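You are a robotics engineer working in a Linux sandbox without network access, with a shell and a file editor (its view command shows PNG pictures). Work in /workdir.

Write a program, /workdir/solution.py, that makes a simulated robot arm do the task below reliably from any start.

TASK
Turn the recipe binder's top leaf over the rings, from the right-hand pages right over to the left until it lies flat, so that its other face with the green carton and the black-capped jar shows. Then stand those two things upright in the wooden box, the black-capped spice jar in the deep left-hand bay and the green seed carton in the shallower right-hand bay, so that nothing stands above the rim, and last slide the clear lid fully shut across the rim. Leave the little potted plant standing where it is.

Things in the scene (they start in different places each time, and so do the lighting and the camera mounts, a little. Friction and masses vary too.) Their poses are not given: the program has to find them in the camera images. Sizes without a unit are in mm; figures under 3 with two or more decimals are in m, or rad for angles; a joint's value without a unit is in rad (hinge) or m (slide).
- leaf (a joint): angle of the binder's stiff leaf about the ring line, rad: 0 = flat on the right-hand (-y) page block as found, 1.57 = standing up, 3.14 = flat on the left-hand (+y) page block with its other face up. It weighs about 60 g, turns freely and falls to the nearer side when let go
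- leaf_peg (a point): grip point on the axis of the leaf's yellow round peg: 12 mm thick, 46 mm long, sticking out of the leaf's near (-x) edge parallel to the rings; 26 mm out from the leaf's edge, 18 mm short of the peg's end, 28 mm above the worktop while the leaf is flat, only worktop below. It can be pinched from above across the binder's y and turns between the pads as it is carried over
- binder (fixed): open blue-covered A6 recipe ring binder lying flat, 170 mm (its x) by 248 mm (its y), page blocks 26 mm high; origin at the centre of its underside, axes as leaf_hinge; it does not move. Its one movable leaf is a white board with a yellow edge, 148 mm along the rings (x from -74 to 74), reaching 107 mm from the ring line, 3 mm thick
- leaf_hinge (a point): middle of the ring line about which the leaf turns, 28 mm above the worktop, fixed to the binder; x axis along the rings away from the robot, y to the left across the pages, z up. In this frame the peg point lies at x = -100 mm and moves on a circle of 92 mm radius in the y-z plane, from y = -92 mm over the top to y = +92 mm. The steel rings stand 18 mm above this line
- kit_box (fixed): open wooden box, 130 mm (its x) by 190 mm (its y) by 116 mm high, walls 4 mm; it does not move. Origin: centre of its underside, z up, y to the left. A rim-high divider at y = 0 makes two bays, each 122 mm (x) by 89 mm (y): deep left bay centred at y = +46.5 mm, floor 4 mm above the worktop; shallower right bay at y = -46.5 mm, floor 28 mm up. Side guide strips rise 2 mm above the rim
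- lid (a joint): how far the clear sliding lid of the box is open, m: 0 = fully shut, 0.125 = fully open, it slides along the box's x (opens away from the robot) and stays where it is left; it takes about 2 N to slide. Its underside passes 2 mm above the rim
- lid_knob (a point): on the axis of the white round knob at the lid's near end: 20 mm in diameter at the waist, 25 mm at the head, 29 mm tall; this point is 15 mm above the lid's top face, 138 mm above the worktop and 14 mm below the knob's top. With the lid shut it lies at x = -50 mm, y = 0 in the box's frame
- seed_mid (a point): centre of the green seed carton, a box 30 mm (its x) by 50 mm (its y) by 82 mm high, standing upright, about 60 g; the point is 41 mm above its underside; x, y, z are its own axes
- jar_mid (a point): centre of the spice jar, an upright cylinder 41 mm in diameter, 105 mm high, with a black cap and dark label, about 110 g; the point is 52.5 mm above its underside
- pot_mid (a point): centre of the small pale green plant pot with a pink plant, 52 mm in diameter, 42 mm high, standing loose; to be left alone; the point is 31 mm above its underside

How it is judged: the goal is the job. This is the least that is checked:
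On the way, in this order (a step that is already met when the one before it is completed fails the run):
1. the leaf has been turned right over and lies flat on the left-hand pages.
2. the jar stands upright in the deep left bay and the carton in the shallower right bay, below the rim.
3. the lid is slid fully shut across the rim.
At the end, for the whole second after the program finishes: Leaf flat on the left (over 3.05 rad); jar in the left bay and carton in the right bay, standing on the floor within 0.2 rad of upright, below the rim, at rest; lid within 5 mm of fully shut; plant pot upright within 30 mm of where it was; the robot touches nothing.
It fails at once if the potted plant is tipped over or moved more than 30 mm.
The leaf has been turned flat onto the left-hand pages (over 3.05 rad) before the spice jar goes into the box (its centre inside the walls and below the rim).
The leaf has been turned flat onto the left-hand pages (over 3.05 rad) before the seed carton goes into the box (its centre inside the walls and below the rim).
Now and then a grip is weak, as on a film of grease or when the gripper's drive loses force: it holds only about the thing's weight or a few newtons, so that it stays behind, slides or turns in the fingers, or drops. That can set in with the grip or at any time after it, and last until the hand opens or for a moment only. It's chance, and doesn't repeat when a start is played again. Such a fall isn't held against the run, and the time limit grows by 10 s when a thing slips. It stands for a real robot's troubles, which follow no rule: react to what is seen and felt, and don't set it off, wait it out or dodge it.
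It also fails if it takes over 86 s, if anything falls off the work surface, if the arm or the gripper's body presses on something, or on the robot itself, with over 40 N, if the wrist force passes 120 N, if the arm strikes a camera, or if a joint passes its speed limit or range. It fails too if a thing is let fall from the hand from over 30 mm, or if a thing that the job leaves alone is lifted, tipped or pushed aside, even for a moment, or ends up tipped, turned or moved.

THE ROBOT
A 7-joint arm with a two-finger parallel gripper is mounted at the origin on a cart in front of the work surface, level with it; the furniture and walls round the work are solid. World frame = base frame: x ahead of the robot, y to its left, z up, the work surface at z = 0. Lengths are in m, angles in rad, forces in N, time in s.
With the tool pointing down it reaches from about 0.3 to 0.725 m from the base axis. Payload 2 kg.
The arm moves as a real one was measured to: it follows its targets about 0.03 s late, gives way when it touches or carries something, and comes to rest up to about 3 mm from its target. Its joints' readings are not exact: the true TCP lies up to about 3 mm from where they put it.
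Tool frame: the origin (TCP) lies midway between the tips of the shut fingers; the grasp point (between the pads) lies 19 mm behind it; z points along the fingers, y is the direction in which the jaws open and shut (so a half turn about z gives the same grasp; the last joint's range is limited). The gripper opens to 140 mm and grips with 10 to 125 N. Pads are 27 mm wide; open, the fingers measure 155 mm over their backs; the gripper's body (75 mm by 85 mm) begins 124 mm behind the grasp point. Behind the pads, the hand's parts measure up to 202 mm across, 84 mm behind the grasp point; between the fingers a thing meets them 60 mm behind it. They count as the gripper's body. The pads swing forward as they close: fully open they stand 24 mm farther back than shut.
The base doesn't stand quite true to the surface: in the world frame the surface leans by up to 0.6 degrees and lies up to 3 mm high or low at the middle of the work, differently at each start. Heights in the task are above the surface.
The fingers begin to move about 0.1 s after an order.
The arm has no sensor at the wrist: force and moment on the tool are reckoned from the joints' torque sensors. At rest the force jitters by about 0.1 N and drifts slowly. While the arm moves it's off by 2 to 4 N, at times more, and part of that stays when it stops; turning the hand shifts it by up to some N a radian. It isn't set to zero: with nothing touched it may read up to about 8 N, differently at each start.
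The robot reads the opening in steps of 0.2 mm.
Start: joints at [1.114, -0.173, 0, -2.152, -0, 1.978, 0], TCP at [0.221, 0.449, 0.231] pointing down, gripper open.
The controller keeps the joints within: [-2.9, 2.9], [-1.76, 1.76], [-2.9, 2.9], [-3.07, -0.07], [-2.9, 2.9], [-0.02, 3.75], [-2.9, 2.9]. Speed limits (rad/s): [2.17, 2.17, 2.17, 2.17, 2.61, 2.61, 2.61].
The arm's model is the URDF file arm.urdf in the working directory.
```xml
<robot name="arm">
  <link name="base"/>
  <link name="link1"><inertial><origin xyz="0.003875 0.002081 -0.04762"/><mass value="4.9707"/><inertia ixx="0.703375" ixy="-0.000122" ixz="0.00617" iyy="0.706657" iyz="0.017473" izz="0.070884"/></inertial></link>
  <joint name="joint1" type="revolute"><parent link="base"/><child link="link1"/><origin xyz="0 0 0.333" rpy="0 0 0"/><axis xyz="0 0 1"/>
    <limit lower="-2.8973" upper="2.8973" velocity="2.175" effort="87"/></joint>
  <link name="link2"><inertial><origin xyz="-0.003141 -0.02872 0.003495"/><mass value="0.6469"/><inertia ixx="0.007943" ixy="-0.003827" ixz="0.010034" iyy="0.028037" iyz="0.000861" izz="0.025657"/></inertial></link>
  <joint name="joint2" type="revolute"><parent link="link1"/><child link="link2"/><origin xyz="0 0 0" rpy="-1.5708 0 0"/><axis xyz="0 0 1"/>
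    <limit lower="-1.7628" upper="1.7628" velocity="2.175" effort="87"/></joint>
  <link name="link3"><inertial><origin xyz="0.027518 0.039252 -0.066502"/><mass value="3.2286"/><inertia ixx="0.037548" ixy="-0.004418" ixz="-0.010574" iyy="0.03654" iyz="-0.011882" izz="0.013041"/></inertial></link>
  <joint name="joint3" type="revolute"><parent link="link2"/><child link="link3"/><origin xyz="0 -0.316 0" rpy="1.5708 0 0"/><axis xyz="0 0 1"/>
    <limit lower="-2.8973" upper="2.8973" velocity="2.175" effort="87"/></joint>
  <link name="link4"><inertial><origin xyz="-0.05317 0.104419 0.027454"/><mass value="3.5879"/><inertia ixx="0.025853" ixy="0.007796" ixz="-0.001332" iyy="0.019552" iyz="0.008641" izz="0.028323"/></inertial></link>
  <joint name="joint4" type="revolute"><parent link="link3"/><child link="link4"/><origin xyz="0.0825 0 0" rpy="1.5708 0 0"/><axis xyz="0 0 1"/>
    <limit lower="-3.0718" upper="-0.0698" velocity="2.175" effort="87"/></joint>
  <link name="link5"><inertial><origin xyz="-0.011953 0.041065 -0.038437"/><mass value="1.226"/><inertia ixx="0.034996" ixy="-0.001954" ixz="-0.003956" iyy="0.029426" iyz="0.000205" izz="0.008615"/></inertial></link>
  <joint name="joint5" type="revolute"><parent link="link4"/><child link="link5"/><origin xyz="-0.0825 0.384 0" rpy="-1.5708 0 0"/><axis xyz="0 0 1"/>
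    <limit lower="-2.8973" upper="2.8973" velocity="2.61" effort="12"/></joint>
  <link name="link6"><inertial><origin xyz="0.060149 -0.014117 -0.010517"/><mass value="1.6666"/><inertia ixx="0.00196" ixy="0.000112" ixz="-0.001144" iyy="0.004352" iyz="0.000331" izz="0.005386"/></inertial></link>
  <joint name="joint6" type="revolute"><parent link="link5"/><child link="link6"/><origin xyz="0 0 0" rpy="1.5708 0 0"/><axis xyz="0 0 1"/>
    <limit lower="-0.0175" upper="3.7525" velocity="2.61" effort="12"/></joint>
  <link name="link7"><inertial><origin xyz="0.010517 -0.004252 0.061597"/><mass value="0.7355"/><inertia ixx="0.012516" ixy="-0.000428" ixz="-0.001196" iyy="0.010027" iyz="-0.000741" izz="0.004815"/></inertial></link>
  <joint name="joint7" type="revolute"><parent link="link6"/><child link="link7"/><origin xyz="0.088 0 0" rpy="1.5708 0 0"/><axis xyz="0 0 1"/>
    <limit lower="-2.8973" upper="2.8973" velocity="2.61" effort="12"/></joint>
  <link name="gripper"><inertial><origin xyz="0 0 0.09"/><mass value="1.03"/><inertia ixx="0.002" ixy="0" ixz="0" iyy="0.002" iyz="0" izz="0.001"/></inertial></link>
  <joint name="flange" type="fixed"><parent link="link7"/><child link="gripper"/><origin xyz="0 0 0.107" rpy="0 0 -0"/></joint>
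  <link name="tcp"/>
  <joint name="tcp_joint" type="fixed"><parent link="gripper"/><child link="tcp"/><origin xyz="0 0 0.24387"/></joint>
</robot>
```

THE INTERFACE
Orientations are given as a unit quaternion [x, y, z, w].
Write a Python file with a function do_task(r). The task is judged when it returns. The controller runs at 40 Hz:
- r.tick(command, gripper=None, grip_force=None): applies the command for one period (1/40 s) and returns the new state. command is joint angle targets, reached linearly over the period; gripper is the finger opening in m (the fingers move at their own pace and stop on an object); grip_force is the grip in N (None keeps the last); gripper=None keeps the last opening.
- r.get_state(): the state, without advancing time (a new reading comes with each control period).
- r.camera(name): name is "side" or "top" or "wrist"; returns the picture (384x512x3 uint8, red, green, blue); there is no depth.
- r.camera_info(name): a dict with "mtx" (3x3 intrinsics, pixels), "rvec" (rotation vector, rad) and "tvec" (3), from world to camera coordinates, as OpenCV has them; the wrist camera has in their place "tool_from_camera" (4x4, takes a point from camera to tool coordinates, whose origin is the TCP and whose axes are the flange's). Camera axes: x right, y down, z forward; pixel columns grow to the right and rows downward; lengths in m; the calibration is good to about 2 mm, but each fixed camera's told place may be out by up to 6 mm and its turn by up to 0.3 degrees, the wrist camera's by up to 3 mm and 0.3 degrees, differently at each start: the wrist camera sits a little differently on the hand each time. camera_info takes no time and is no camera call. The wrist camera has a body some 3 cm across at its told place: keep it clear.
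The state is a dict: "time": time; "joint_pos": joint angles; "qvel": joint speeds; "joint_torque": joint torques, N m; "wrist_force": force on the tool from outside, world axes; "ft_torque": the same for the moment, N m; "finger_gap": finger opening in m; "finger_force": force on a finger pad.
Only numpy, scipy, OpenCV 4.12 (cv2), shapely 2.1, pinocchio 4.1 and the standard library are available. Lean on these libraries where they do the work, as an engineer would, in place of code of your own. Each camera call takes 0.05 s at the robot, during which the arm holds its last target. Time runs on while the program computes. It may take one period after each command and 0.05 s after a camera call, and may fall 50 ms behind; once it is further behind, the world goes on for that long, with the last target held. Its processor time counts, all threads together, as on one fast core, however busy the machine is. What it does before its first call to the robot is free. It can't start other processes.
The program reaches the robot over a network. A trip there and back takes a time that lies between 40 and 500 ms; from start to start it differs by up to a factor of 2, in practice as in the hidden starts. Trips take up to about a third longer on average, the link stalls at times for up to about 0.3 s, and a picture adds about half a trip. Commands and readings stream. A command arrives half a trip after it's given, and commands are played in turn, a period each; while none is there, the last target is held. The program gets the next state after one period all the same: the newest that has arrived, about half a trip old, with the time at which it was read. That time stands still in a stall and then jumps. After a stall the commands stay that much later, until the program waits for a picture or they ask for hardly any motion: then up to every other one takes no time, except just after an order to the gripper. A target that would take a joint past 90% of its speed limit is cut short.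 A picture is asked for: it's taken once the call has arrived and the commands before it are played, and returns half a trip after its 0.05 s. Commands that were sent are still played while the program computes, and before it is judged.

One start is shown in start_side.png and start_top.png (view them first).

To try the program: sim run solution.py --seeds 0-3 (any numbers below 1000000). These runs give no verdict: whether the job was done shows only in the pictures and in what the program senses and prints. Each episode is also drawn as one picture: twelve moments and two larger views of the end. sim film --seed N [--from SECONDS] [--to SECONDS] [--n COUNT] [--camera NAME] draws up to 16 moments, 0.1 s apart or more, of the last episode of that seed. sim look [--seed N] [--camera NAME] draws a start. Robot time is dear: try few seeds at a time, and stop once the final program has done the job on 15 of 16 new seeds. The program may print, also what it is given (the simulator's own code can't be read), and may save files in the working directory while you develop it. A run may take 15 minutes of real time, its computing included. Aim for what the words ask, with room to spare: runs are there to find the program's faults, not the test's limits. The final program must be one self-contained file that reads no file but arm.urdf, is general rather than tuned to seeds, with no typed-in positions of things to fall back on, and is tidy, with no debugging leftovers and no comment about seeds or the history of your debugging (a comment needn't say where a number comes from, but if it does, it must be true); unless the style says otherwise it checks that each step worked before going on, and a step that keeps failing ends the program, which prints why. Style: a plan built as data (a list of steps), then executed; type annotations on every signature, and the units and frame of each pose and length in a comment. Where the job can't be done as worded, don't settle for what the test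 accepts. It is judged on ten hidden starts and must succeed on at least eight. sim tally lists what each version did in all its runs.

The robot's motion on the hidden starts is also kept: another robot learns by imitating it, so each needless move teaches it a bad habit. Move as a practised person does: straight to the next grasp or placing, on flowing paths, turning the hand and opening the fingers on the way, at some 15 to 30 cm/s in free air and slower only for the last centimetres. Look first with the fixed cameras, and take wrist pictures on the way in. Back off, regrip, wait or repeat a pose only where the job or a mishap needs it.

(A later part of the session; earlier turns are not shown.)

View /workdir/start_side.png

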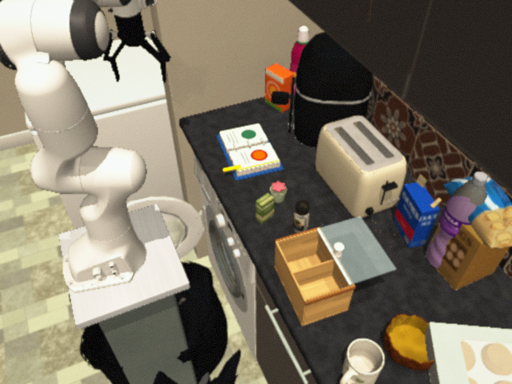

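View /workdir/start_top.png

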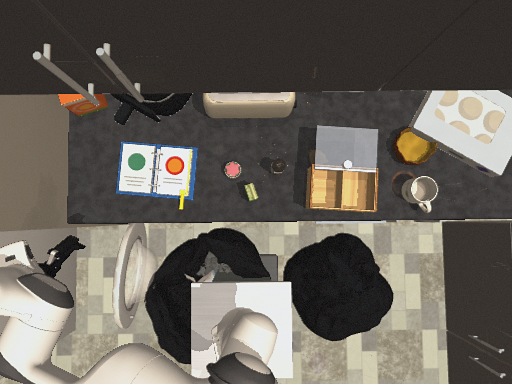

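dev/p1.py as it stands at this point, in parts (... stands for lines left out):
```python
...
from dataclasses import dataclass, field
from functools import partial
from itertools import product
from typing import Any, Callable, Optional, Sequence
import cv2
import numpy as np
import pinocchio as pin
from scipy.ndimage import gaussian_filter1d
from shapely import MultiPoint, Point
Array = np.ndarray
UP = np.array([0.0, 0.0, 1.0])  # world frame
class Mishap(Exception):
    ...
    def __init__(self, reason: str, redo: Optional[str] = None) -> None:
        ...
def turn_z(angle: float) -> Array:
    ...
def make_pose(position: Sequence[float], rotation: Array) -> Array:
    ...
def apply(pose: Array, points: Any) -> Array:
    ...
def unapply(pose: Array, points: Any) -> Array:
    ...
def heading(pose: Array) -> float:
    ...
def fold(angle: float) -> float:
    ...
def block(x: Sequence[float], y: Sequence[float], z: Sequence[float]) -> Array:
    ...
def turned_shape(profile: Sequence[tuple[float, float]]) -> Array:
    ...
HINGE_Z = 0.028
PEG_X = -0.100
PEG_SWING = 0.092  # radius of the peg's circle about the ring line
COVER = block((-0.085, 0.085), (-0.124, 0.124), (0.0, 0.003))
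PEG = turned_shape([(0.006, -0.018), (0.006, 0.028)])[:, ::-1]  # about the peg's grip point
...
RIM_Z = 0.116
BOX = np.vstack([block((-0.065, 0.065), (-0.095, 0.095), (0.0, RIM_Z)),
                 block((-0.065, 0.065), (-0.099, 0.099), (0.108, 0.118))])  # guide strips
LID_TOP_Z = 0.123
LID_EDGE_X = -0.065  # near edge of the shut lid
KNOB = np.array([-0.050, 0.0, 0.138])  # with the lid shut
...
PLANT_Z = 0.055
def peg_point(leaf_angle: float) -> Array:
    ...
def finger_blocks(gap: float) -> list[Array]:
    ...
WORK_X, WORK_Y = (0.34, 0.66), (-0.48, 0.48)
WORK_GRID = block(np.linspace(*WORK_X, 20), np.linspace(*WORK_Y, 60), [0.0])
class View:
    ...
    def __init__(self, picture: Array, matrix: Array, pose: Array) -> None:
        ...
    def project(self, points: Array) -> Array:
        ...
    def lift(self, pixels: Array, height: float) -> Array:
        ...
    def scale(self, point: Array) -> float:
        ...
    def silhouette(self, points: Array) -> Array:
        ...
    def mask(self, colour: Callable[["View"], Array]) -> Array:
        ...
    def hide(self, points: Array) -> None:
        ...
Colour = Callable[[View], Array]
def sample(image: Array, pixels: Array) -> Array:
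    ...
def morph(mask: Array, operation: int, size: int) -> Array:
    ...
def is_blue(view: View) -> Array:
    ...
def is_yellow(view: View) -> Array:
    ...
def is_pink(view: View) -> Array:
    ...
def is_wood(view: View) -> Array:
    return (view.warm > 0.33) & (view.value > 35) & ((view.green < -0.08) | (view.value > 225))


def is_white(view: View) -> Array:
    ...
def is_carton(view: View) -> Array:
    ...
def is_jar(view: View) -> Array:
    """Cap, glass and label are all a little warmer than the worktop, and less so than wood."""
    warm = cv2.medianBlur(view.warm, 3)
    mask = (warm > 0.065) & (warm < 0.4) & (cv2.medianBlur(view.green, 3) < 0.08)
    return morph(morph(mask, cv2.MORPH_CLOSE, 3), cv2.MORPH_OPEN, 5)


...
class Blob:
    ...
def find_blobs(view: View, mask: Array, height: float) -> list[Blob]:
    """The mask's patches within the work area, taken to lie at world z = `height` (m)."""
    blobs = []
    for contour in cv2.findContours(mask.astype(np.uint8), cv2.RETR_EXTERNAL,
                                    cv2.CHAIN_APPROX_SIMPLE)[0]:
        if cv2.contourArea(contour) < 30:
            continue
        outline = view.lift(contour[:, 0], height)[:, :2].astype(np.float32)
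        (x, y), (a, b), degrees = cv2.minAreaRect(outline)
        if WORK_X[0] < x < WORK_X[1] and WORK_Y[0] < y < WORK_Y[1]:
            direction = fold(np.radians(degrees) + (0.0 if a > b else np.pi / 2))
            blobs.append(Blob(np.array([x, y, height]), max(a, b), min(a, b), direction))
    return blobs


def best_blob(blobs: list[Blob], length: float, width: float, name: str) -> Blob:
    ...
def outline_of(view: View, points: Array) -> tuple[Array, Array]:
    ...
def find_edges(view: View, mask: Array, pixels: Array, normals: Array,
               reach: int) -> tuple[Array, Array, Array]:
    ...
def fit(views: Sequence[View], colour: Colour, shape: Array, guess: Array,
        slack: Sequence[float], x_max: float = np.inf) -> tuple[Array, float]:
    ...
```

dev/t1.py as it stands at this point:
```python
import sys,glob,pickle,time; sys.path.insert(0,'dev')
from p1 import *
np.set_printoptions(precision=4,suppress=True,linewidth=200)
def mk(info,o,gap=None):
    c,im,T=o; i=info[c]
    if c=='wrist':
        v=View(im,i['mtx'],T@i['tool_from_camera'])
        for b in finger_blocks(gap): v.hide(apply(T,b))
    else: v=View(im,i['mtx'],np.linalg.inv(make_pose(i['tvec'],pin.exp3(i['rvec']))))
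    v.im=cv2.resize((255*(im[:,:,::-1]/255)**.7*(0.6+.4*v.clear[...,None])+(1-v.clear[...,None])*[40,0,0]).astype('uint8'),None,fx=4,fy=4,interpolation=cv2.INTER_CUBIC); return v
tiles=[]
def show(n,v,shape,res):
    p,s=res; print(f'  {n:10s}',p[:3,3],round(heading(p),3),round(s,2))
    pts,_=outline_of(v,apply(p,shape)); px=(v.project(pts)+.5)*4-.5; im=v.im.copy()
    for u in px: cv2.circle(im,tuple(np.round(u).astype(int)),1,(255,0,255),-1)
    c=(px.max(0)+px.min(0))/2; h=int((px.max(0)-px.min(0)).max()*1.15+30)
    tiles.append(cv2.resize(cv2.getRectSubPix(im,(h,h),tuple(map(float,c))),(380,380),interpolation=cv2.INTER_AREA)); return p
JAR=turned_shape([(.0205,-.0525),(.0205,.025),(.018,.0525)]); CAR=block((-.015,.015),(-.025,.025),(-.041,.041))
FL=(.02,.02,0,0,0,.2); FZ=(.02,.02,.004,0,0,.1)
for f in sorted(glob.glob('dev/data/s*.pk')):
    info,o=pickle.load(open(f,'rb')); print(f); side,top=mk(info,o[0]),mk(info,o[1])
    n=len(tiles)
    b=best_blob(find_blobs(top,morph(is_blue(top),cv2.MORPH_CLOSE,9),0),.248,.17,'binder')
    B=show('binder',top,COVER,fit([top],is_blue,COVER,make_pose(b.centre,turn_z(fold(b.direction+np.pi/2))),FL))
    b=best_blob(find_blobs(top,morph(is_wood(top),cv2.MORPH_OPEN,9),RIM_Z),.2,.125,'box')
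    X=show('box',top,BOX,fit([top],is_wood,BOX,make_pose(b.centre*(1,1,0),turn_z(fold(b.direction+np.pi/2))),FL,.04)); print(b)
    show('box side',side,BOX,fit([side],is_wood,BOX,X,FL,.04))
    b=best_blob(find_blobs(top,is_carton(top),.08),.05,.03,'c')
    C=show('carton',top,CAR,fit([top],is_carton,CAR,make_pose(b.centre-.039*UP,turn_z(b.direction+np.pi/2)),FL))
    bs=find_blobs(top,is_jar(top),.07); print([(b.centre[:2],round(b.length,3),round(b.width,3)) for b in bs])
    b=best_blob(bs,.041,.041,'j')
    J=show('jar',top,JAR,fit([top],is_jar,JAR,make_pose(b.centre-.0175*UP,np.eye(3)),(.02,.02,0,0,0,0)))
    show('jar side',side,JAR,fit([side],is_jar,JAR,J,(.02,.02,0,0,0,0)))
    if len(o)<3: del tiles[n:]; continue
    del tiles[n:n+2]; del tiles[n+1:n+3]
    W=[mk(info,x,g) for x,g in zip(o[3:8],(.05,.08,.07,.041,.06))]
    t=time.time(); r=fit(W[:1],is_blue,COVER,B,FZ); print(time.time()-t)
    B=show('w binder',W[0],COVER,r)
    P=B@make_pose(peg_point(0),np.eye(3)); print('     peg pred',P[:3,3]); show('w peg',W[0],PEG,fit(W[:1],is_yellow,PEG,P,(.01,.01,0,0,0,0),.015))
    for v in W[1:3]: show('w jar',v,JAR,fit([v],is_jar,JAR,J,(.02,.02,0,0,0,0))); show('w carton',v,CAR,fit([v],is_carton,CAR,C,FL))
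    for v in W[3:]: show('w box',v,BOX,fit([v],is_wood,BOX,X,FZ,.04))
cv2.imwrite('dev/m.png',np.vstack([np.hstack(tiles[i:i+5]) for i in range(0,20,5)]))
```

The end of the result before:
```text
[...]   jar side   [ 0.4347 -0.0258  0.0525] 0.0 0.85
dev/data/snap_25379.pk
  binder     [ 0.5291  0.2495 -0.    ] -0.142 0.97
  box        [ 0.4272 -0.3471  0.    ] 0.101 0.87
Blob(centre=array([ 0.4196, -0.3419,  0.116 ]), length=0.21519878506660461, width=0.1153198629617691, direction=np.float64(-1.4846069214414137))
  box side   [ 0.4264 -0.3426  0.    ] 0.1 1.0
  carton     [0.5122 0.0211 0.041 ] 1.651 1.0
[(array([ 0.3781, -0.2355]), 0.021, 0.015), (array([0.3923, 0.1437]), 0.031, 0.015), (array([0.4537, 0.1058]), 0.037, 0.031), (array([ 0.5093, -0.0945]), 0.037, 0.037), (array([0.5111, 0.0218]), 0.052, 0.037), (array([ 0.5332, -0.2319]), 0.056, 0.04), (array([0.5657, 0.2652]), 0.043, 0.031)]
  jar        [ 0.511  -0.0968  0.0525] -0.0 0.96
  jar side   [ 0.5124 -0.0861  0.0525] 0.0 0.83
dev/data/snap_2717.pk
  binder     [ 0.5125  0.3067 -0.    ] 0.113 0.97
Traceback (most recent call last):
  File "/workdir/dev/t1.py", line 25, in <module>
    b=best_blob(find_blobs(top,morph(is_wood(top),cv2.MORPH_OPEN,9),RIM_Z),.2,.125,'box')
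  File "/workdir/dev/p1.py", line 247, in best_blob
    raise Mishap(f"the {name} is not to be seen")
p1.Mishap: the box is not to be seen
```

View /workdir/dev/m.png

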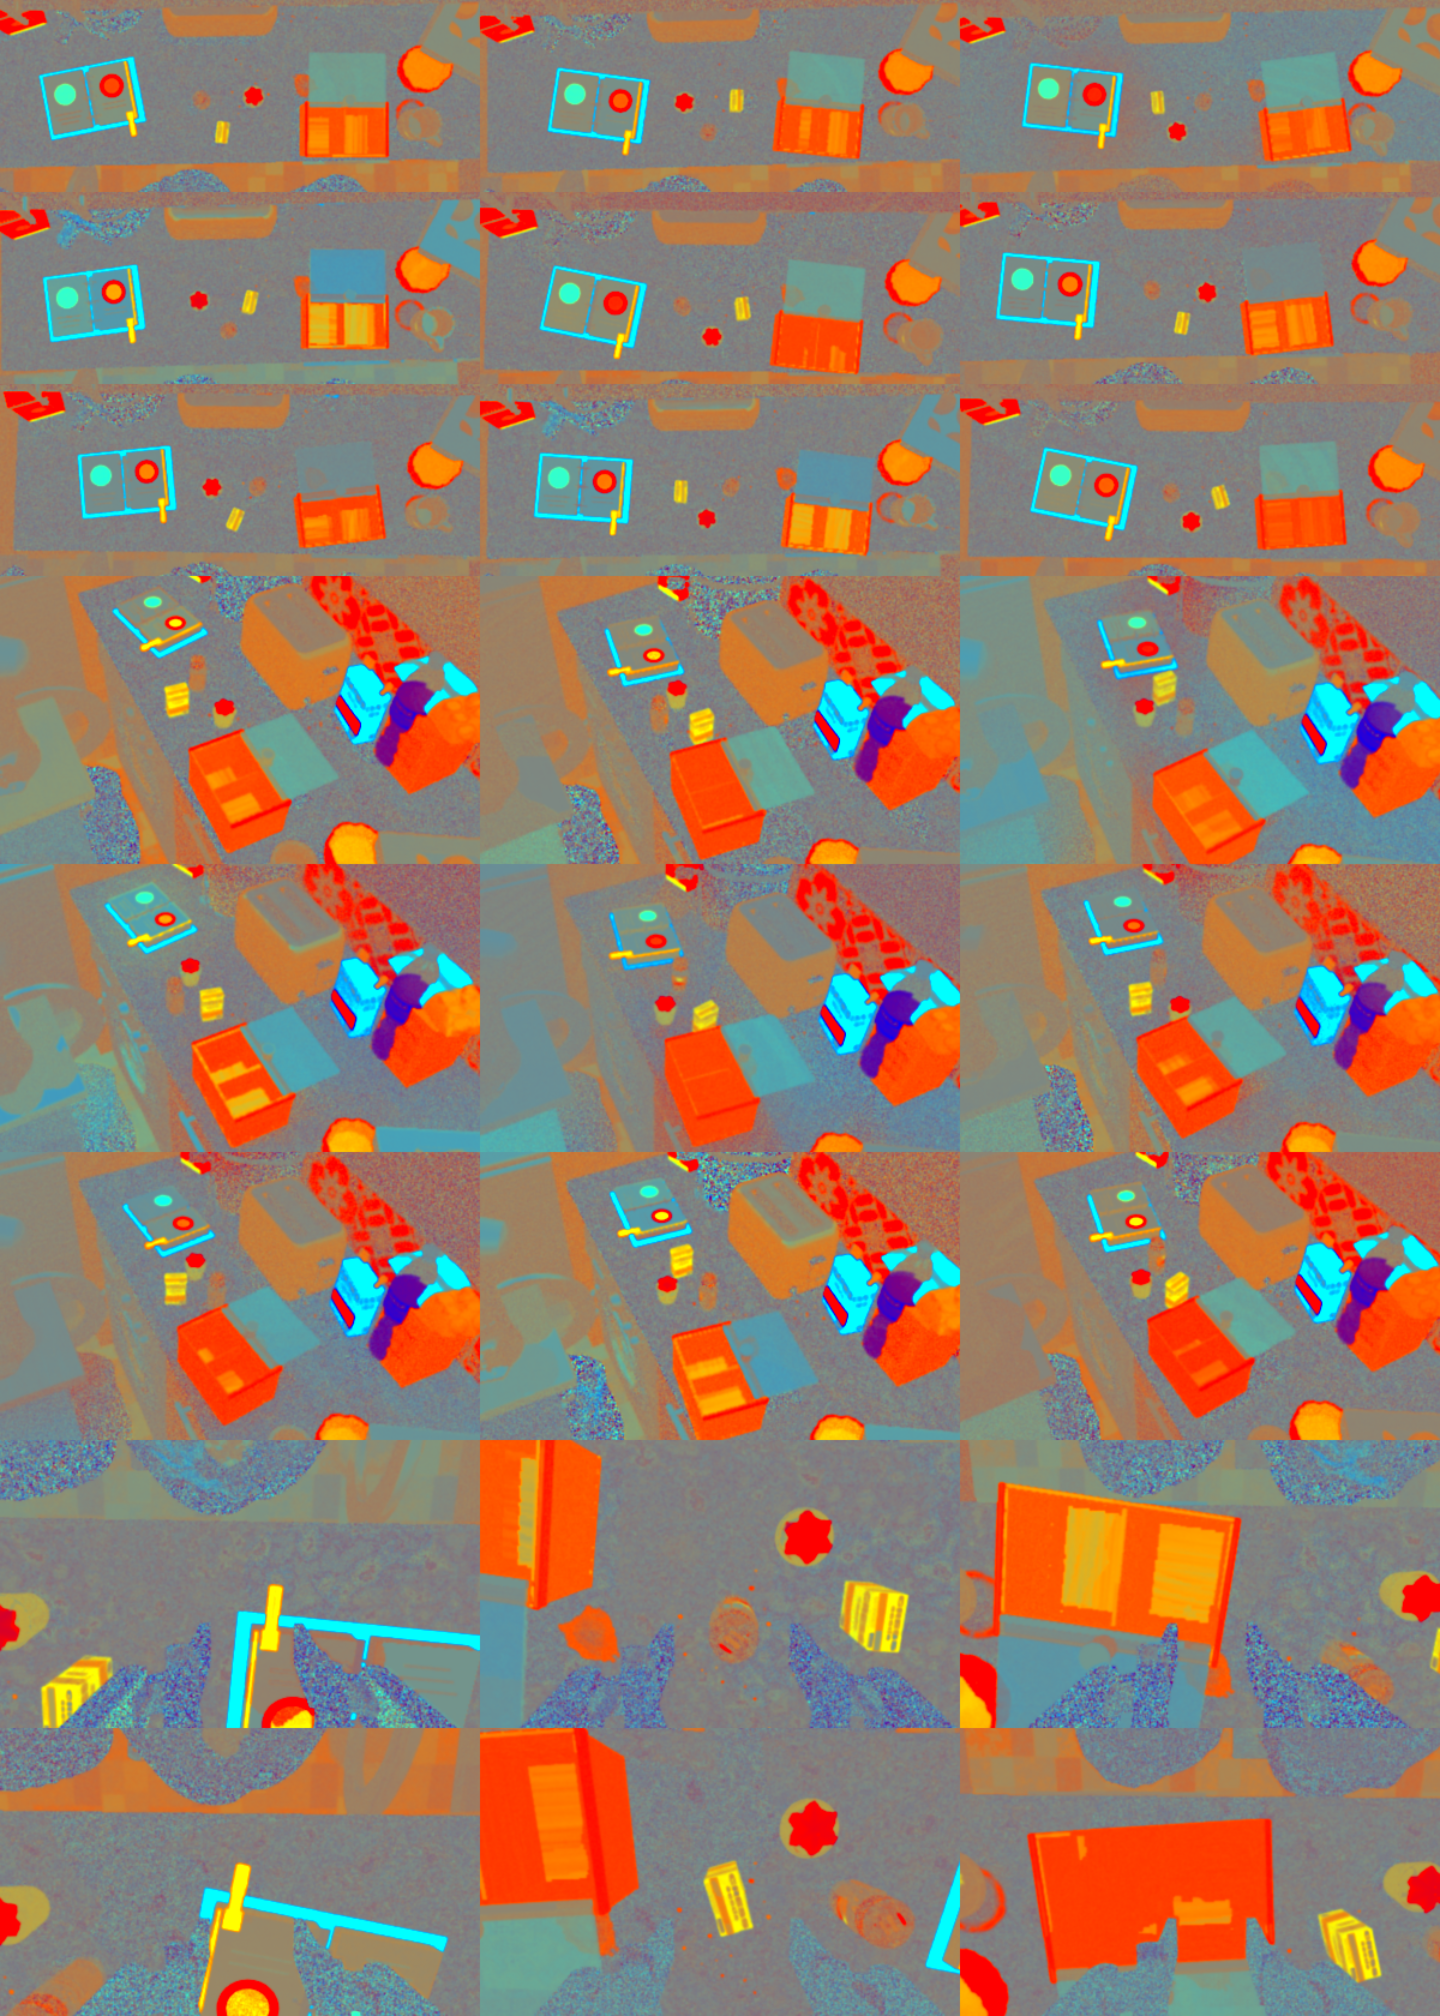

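```bash
cd /workdir; python3 - <<'E'
s=open('dev/p1.py').read()
s=s.replace('''    warm = cv2.medianBlur(view.warm, 3)
''','''    bare = np.where((abs(view.warm) < 0.15) & (view.value < 125) & (view.value > 28), view.warm, 0)
    window = 2 * round(0.015 * view.matrix[0, 0] / view.pose[2, 3]) + 1  # about 0.12 m across
    glare = cv2.medianBlur((128.5 + 500 * bare[2::4, 2::4]).astype(np.uint8), window)
    glare = cv2.resize((glare.astype(np.float32) - 128) / 500, bare.shape[::-1])
    warm = cv2.medianBlur(view.warm, 3) - glare
''').replace("cv2.RETR_EXTERNAL","cv2.RETR_LIST").replace("if cv2.contourArea(contour) < 30:","if cv2.contourArea(contour, oriented=True) > -30:  # a hole or a speck")
open('dev/p1.py','w').write(s)
s=open('dev/t1.py').read()
s=s.replace("morph(is_wood(top),cv2.MORPH_OPEN,9)","morph(is_wood(top)&(top.value>110),cv2.MORPH_CLOSE,3)")
open('dev/t1.py','w').write(s)
E
python3 dev/t1.py
```

View /workdir/dev/m.png

```text
dev/data/snap_1604.pk
  binder     [ 0.5134  0.3124 -0.    ] 0.179 0.97
  box        [ 0.4168 -0.3222  0.    ] -0.029 0.92
Blob(centre=array([ 0.417 , -0.3168,  0.116 ]), length=0.21153008937835693, width=0.1298326551914215, direction=np.float64(1.5513928014086882))
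  box side   [ 0.4214 -0.3352  0.    ] -0.035 1.0
  carton     [ 0.4174 -0.024   0.041 ] 1.428 1.0
[(array([ 0.4163, -0.0227]), 0.054, 0.033), (array([ 0.478 , -0.3932]), 0.072, 0.012), (array([ 0.48  , -0.2885]), 0.09, 0.012), (array([0.4979, 0.0265]), 0.042, 0.039), (array([ 0.5292, -0.2238]), 0.054, 0.036)]
  jar        [0.5002 0.0275 0.0525] -0.0 1.0
  jar side   [0.5052 0.0149 0.0525] 0.0 0.93
dev/data/snap_16866.pk
  binder     [0.5168 0.2559 0.    ] -0.165 0.97
  box        [ 0.4374 -0.3078  0.    ] -0.137 0.99
Blob(centre=array([ 0.4376, -0.3036,  0.116 ]), length=0.2091267853975296, width=0.13832949101924896, direction=np.float64(1.433574288467474))
  box side   [ 0.4342 -0.3038  0.    ] -0.139 0.99
  carton     [ 0.5133 -0.1092  0.041 ] 1.493 1.0
[(array([ 0.4342, -0.0346]), 0.04, 0.037), (array([ 0.5131, -0.1088]), 0.055, 0.034), (array([ 0.5434, -0.2244]), 0.043, 0.024)]
  jar        [ 0.4357 -0.0341  0.0525] 0.0 1.0
  jar side   [ 0.4347 -0.0258  0.0525] 0.0 0.85
dev/data/snap_25379.pk
  binder     [ 0.5291  0.2495 -0.    ] -0.142 0.97
  box        [ 0.4272 -0.3471  0.    ] 0.101 0.87
Blob(centre=array([ 0.4266, -0.3414,  0.116 ]), length=0.21380552649497986, width=0.12976279854774475, direction=np.float64(-1.4749879081568054))
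  box side   [ 0.4263 -0.3426  0.    ] 0.1 1.0
  carton     [0.5122 0.0211 0.041 ] 1.651 1.0
[(array([ 0.3781, -0.2355]), 0.021, 0.015), (array([ 0.5078, -0.096 ]), 0.04, 0.04), (array([0.5111, 0.0203]), 0.052, 0.034), (array([ 0.5332, -0.2319]), 0.056, 0.04), (array([0.5657, 0.2652]), 0.043, 0.031)]
  jar        [ 0.511  -0.0973  0.0525] -0.0 1.0
  jar side   [ 0.5123 -0.0862  0.0525] 0.0 0.83
dev/data/snap_2717.pk
  binder     [ 0.5125  0.3067 -0.    ] 0.113 0.97
  box        [ 0.4419 -0.3351  0.    ] -0.055 0.94
Blob(centre=array([ 0.4372, -0.3364,  0.116 ]), length=0.19769972562789917, width=0.1314317137002945, direction=np.float64(1.5279979964967785))
  box side   [ 0.44   -0.3414  0.    ] -0.05 0.99
  carton     [ 0.4994 -0.102   0.041 ] 1.267 1.0
[(array([ 0.4266, -0.0448]), 0.036, 0.036), (array([ 0.4359, -0.3672]), 0.104, 0.055), (array([ 0.4324, -0.2757]), 0.116, 0.043), (array([0.5031, 0.0273]), 0.046, 0.04), (array([ 0.4995, -0.1032]), 0.052, 0.033), (array([ 0.5341, -0.2356]), 0.049, 0.04)]
  jar        [0.5046 0.0287 0.0525] -0.0 0.83
  jar side   [0.5076 0.0223 0.0525] 0.0 0.28
dev/data/snap_73862.pk
  binder     [ 0.4992  0.2677 -0.    ] -0.188 0.97
  box        [ 0.408 -0.295 -0.   ] -0.111 0.96
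Blob(centre=array([ 0.406 , -0.2898,  0.116 ]), length=0.20833267271518707, width=0.12996965646743774, direction=np.float64(1.4579735045845075))
  box side   [ 0.4178 -0.2924  0.    ] -0.111 1.0
  carton     [ 0.4927 -0.1176  0.041 ] 1.696 1.0
[(array([0.471 , 0.3272]), 0.058, 0.047), (array([ 0.4947, -0.1169]), 0.051, 0.039), (array([0.4961, 0.0338]), 0.045, 0.042)]
  jar        [0.4994 0.0349 0.0525] 0.0 1.0
  jar side   [0.5097 0.0451 0.0525] -0.0 0.82
dev/data/snap_90912.pk
  binder     [ 0.5223  0.3032 -0.    ] -0.107 0.98
  box        [ 0.4207 -0.2987  0.    ] 0.107 0.99
Blob(centre=array([ 0.4212, -0.3   ,  0.116 ]), length=0.1992957890033722, width=0.13016283512115479, direction=np.float64(-1.4645744156623777))
  box side   [ 0.4166 -0.2968  0.    ] 0.094 0.99
  carton     [ 0.4295 -0.0432  0.041 ] 1.384 1.0
[(array([ 0.431 , -0.0454]), 0.048, 0.033), (array([0.5112, 0.0309]), 0.045, 0.039)]
  jar        [0.5146 0.031  0.0525] 0.0 1.0
  jar side   [0.5086 0.0371 0.0525] 0.0 1.0
dev/data/snap_9876.pk
  binder     [ 0.5336  0.2543 -0.    ] 0.109 0.98
  box        [ 0.4418 -0.2932 -0.    ] 0.119 1.0
Blob(centre=array([ 0.4414, -0.2937,  0.116 ]), length=0.19930647313594818, width=0.13056999444961548, direction=np.float64(-1.4459591277021842))
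  box side   [ 0.4299 -0.2914 -0.    ] 0.119 1.0
  carton     [ 0.4348 -0.0354  0.041 ] 1.166 1.0
[(array([ 0.4363, -0.0367]), 0.052, 0.034), (array([ 0.4926, -0.2369]), 0.069, 0.023), (array([ 0.5061, -0.3429]), 0.049, 0.021), (array([ 0.5192, -0.0923]), 0.046, 0.04)]
  jar        [ 0.5215 -0.0932  0.0525] -0.0 1.0
  jar side   [ 0.5076 -0.0878  0.0525] 0.0 0.83
dev/data/survey_10926.pk
  binder     [ 0.5248  0.2936 -0.    ] -0.088 0.97
Traceback (most recent call last):
  File "/workdir/dev/t1.py", line 25, in <module>
    b=best_blob(find_blobs(top,morph(is_wood(top)&(top.value>110),cv2.MORPH_CLOSE,3),RIM_Z),.2,.125,'box')
  File "/workdir/dev/p1.py", line 251, in best_blob
    raise Mishap(f"the {name} is not to be seen")
p1.Mishap: the box is not to be seen
```

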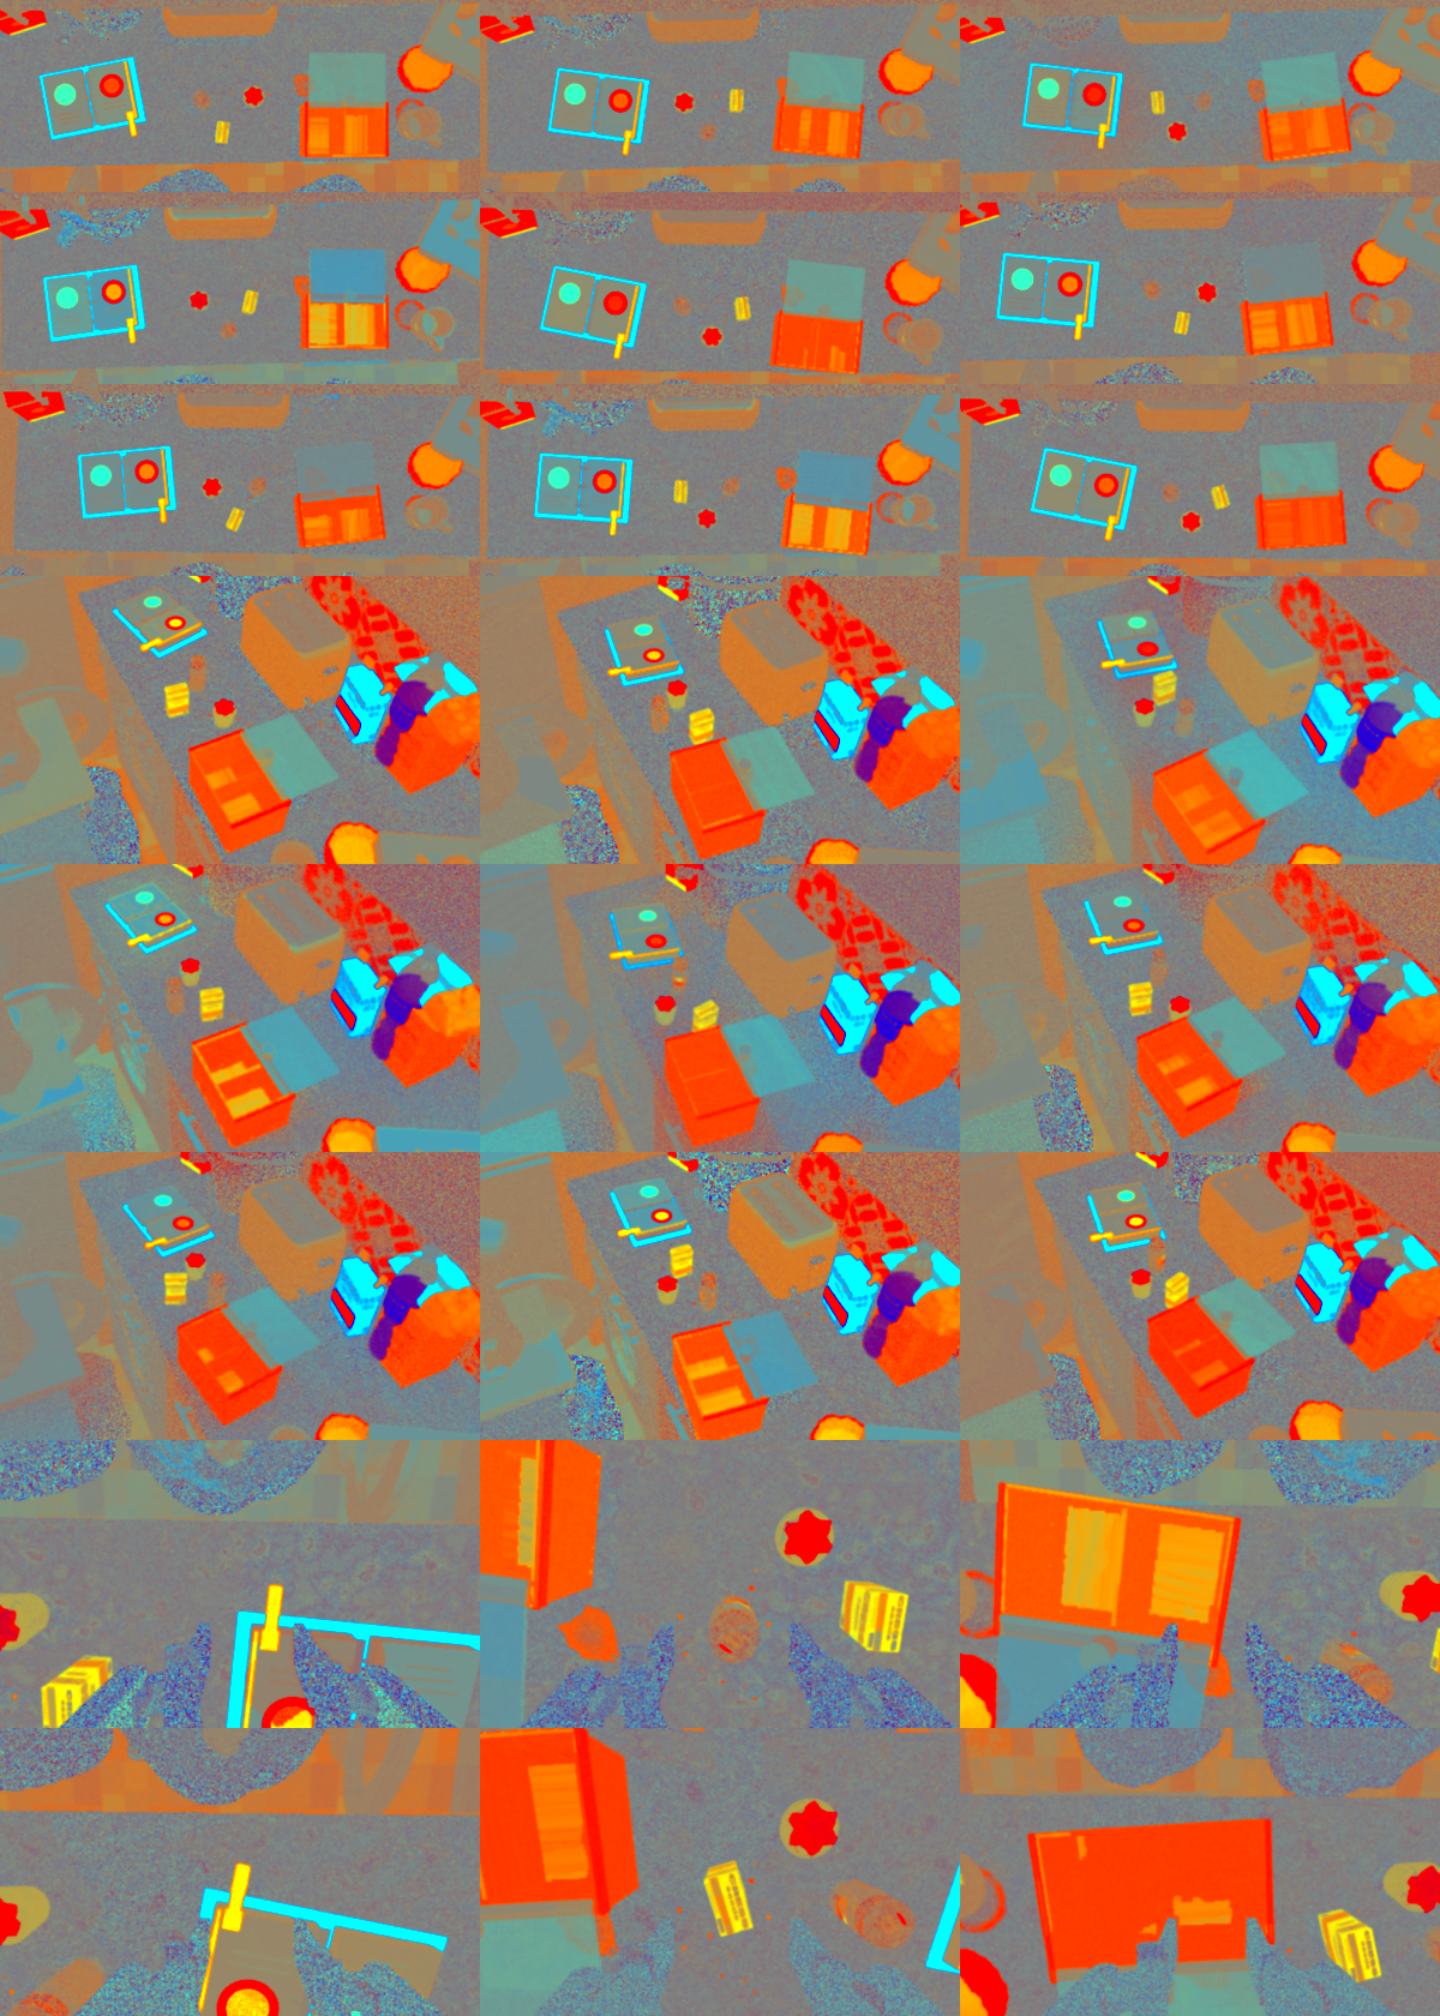

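```bash
cd /workdir; rm dev/m.png; python3 - <<'E'
s=open('dev/p1.py').read()
s=s.replace('''    return (view.warm > 0.33) & (view.value > 35) & ((view.green < -0.08) | (view.value > 225))
''','''    shaded = (view.warm > 0.35) & (view.green < -0.08) & (view.value > 35)
    return shaded | ((view.warm > 0.22) & (view.value > 245))
''')
s+='''

def find_box(top: View) -> Array:
    """The box's pose, fitted where a box-sized window holds the most wood."""
    spots = block(np.arange(*WORK_X, 0.005) + 0.04, np.arange(*WORK_Y, 0.005), [RIM_Z])
    window = np.ptp(top.project(spots.mean(axis=0) + BOX * (1, 1, 0)), axis=0).astype(int)
    wood = sample(cv2.blur(top.mask(is_wood), tuple(window)), top.project(spots))
    centre = spots[wood > 0.97 * wood.max()].mean(axis=0) * (1, 1, 0)
    fits = [fit([top], is_wood, BOX, make_pose(centre, turn_z(yaw)), (.02,.02,0,0,0,.2), 0.04)
            for yaw in (-0.25, 0.0, 0.25)]
    return max(fits, key=lambda result: result[1])
'''
open('dev/p1.py','w').write(s)
s=open('dev/t1.py').read()
L=s.split('\n'); i=[k for k,l in enumerate(L) if "'box')" in l][0]
L[i:i+2]=["    X=show('box',top,BOX,find_box(top))"]
s='\n'.join(L).replace("print([(b.centre[:2],round(b.length,3),round(b.width,3)) for b in bs])","")
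open('dev/t1.py','w').write(s)
E
python3 dev/t1.py | grep -v -e '^  jar side' -e '^  carton' | tail -62
```

```text
  box side   [ 0.4215 -0.3352  0.    ] -0.035 1.0
  jar        [0.5002 0.0275 0.0525] -0.0 1.0
dev/data/snap_16866.pk
  binder     [0.5168 0.2559 0.    ] -0.165 0.97
  box        [ 0.4374 -0.3078  0.    ] -0.138 0.99
  box side   [ 0.4343 -0.3038  0.    ] -0.14 0.99
  jar        [ 0.4357 -0.0341  0.0525] 0.0 1.0
dev/data/snap_25379.pk
  binder     [ 0.5291  0.2495 -0.    ] -0.142 0.97
  box        [ 0.4272 -0.3471  0.    ] 0.1 0.9
  box side   [ 0.4264 -0.3426  0.    ] 0.1 1.0
  jar        [ 0.511  -0.0973  0.0525] -0.0 1.0
dev/data/snap_2717.pk
  binder     [ 0.5125  0.3067 -0.    ] 0.113 0.97
  box        [ 0.5475 -0.4895  0.    ] -0.073 0.18
  box side   [ 0.5418 -0.4921  0.    ] -0.059 0.04
  jar        [0.5046 0.0287 0.0525] -0.0 0.83
dev/data/snap_73862.pk
  binder     [ 0.4992  0.2677 -0.    ] -0.188 0.97
  box        [ 0.4083 -0.295  -0.    ] -0.107 0.97
  box side   [ 0.4179 -0.2923  0.    ] -0.11 1.0
  jar        [0.4994 0.0349 0.0525] 0.0 1.0
dev/data/snap_90912.pk
  binder     [ 0.5223  0.3032 -0.    ] -0.107 0.98
  box        [ 0.4207 -0.2987  0.    ] 0.103 0.99
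  box side   [ 0.4167 -0.2969  0.    ] 0.094 0.99
  jar        [0.5146 0.031  0.0525] 0.0 1.0
dev/data/snap_9876.pk
  binder     [ 0.5336  0.2543 -0.    ] 0.109 0.98
  box        [ 0.4417 -0.2932  0.    ] 0.116 0.99
  box side   [ 0.4299 -0.2914 -0.    ] 0.121 1.0
  jar        [ 0.5215 -0.0932  0.0525] -0.0 1.0
dev/data/survey_10926.pk
  binder     [ 0.5248  0.2936 -0.    ] -0.088 0.97
  box        [ 0.4123 -0.3315  0.    ] -0.145 0.87
  box side   [ 0.4086 -0.3335  0.    ] -0.14 1.0
  jar        [ 0.515  -0.098   0.0525] -0.0 1.0
0.003988027572631836
  w binder   [ 0.5237  0.2932 -0.0002] -0.101 0.79
     peg pred [0.4149 0.2117 0.0278]
  w peg      [0.4156 0.2113 0.0278] -0.101 1.0
  w jar      [ 0.5107 -0.0983  0.0525] -0.0 0.93
  w carton   [0.5011 0.0321 0.041 ] 1.558 0.87
  w jar      [ 0.5128 -0.0966  0.0525] 0.0 0.92
  w carton   [0.503  0.0316 0.041 ] 1.534 0.86
  w box      [ 0.4095 -0.3321 -0.0082] -0.143 0.87
  w box      [ 0.409  -0.3327 -0.0067] -0.146 0.74
dev/data/survey_94576.pk
  binder     [0.5257 0.2528 0.    ] -0.198 0.97
  box        [ 0.4403 -0.2962  0.    ] 0.059 0.99
  box side   [ 0.4342 -0.295   0.    ] 0.06 1.0
  jar        [0.511  0.0231 0.0525] 0.0 1.0
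0.004669904708862305
  w binder   [0.5232 0.2497 0.0012] -0.204 0.64
     peg pred [0.4066 0.1798 0.0292]
  w peg      [0.407  0.1798 0.0292] -0.204 1.0
  w jar      [0.5091 0.0223 0.0525] 0.0 0.92
  w carton   [ 0.4962 -0.1023  0.041 ] 1.855 0.97
  w jar      [0.5089 0.0259 0.0525] 0.0 0.89
  w carton   [ 0.4974 -0.1008  0.041 ] 1.847 0.99
  w box      [ 0.4401 -0.2959 -0.0012] 0.064 1.0
  w box      [ 0.4399 -0.2965  0.0002] 0.061 1.0
```

View /workdir/dev/m.png

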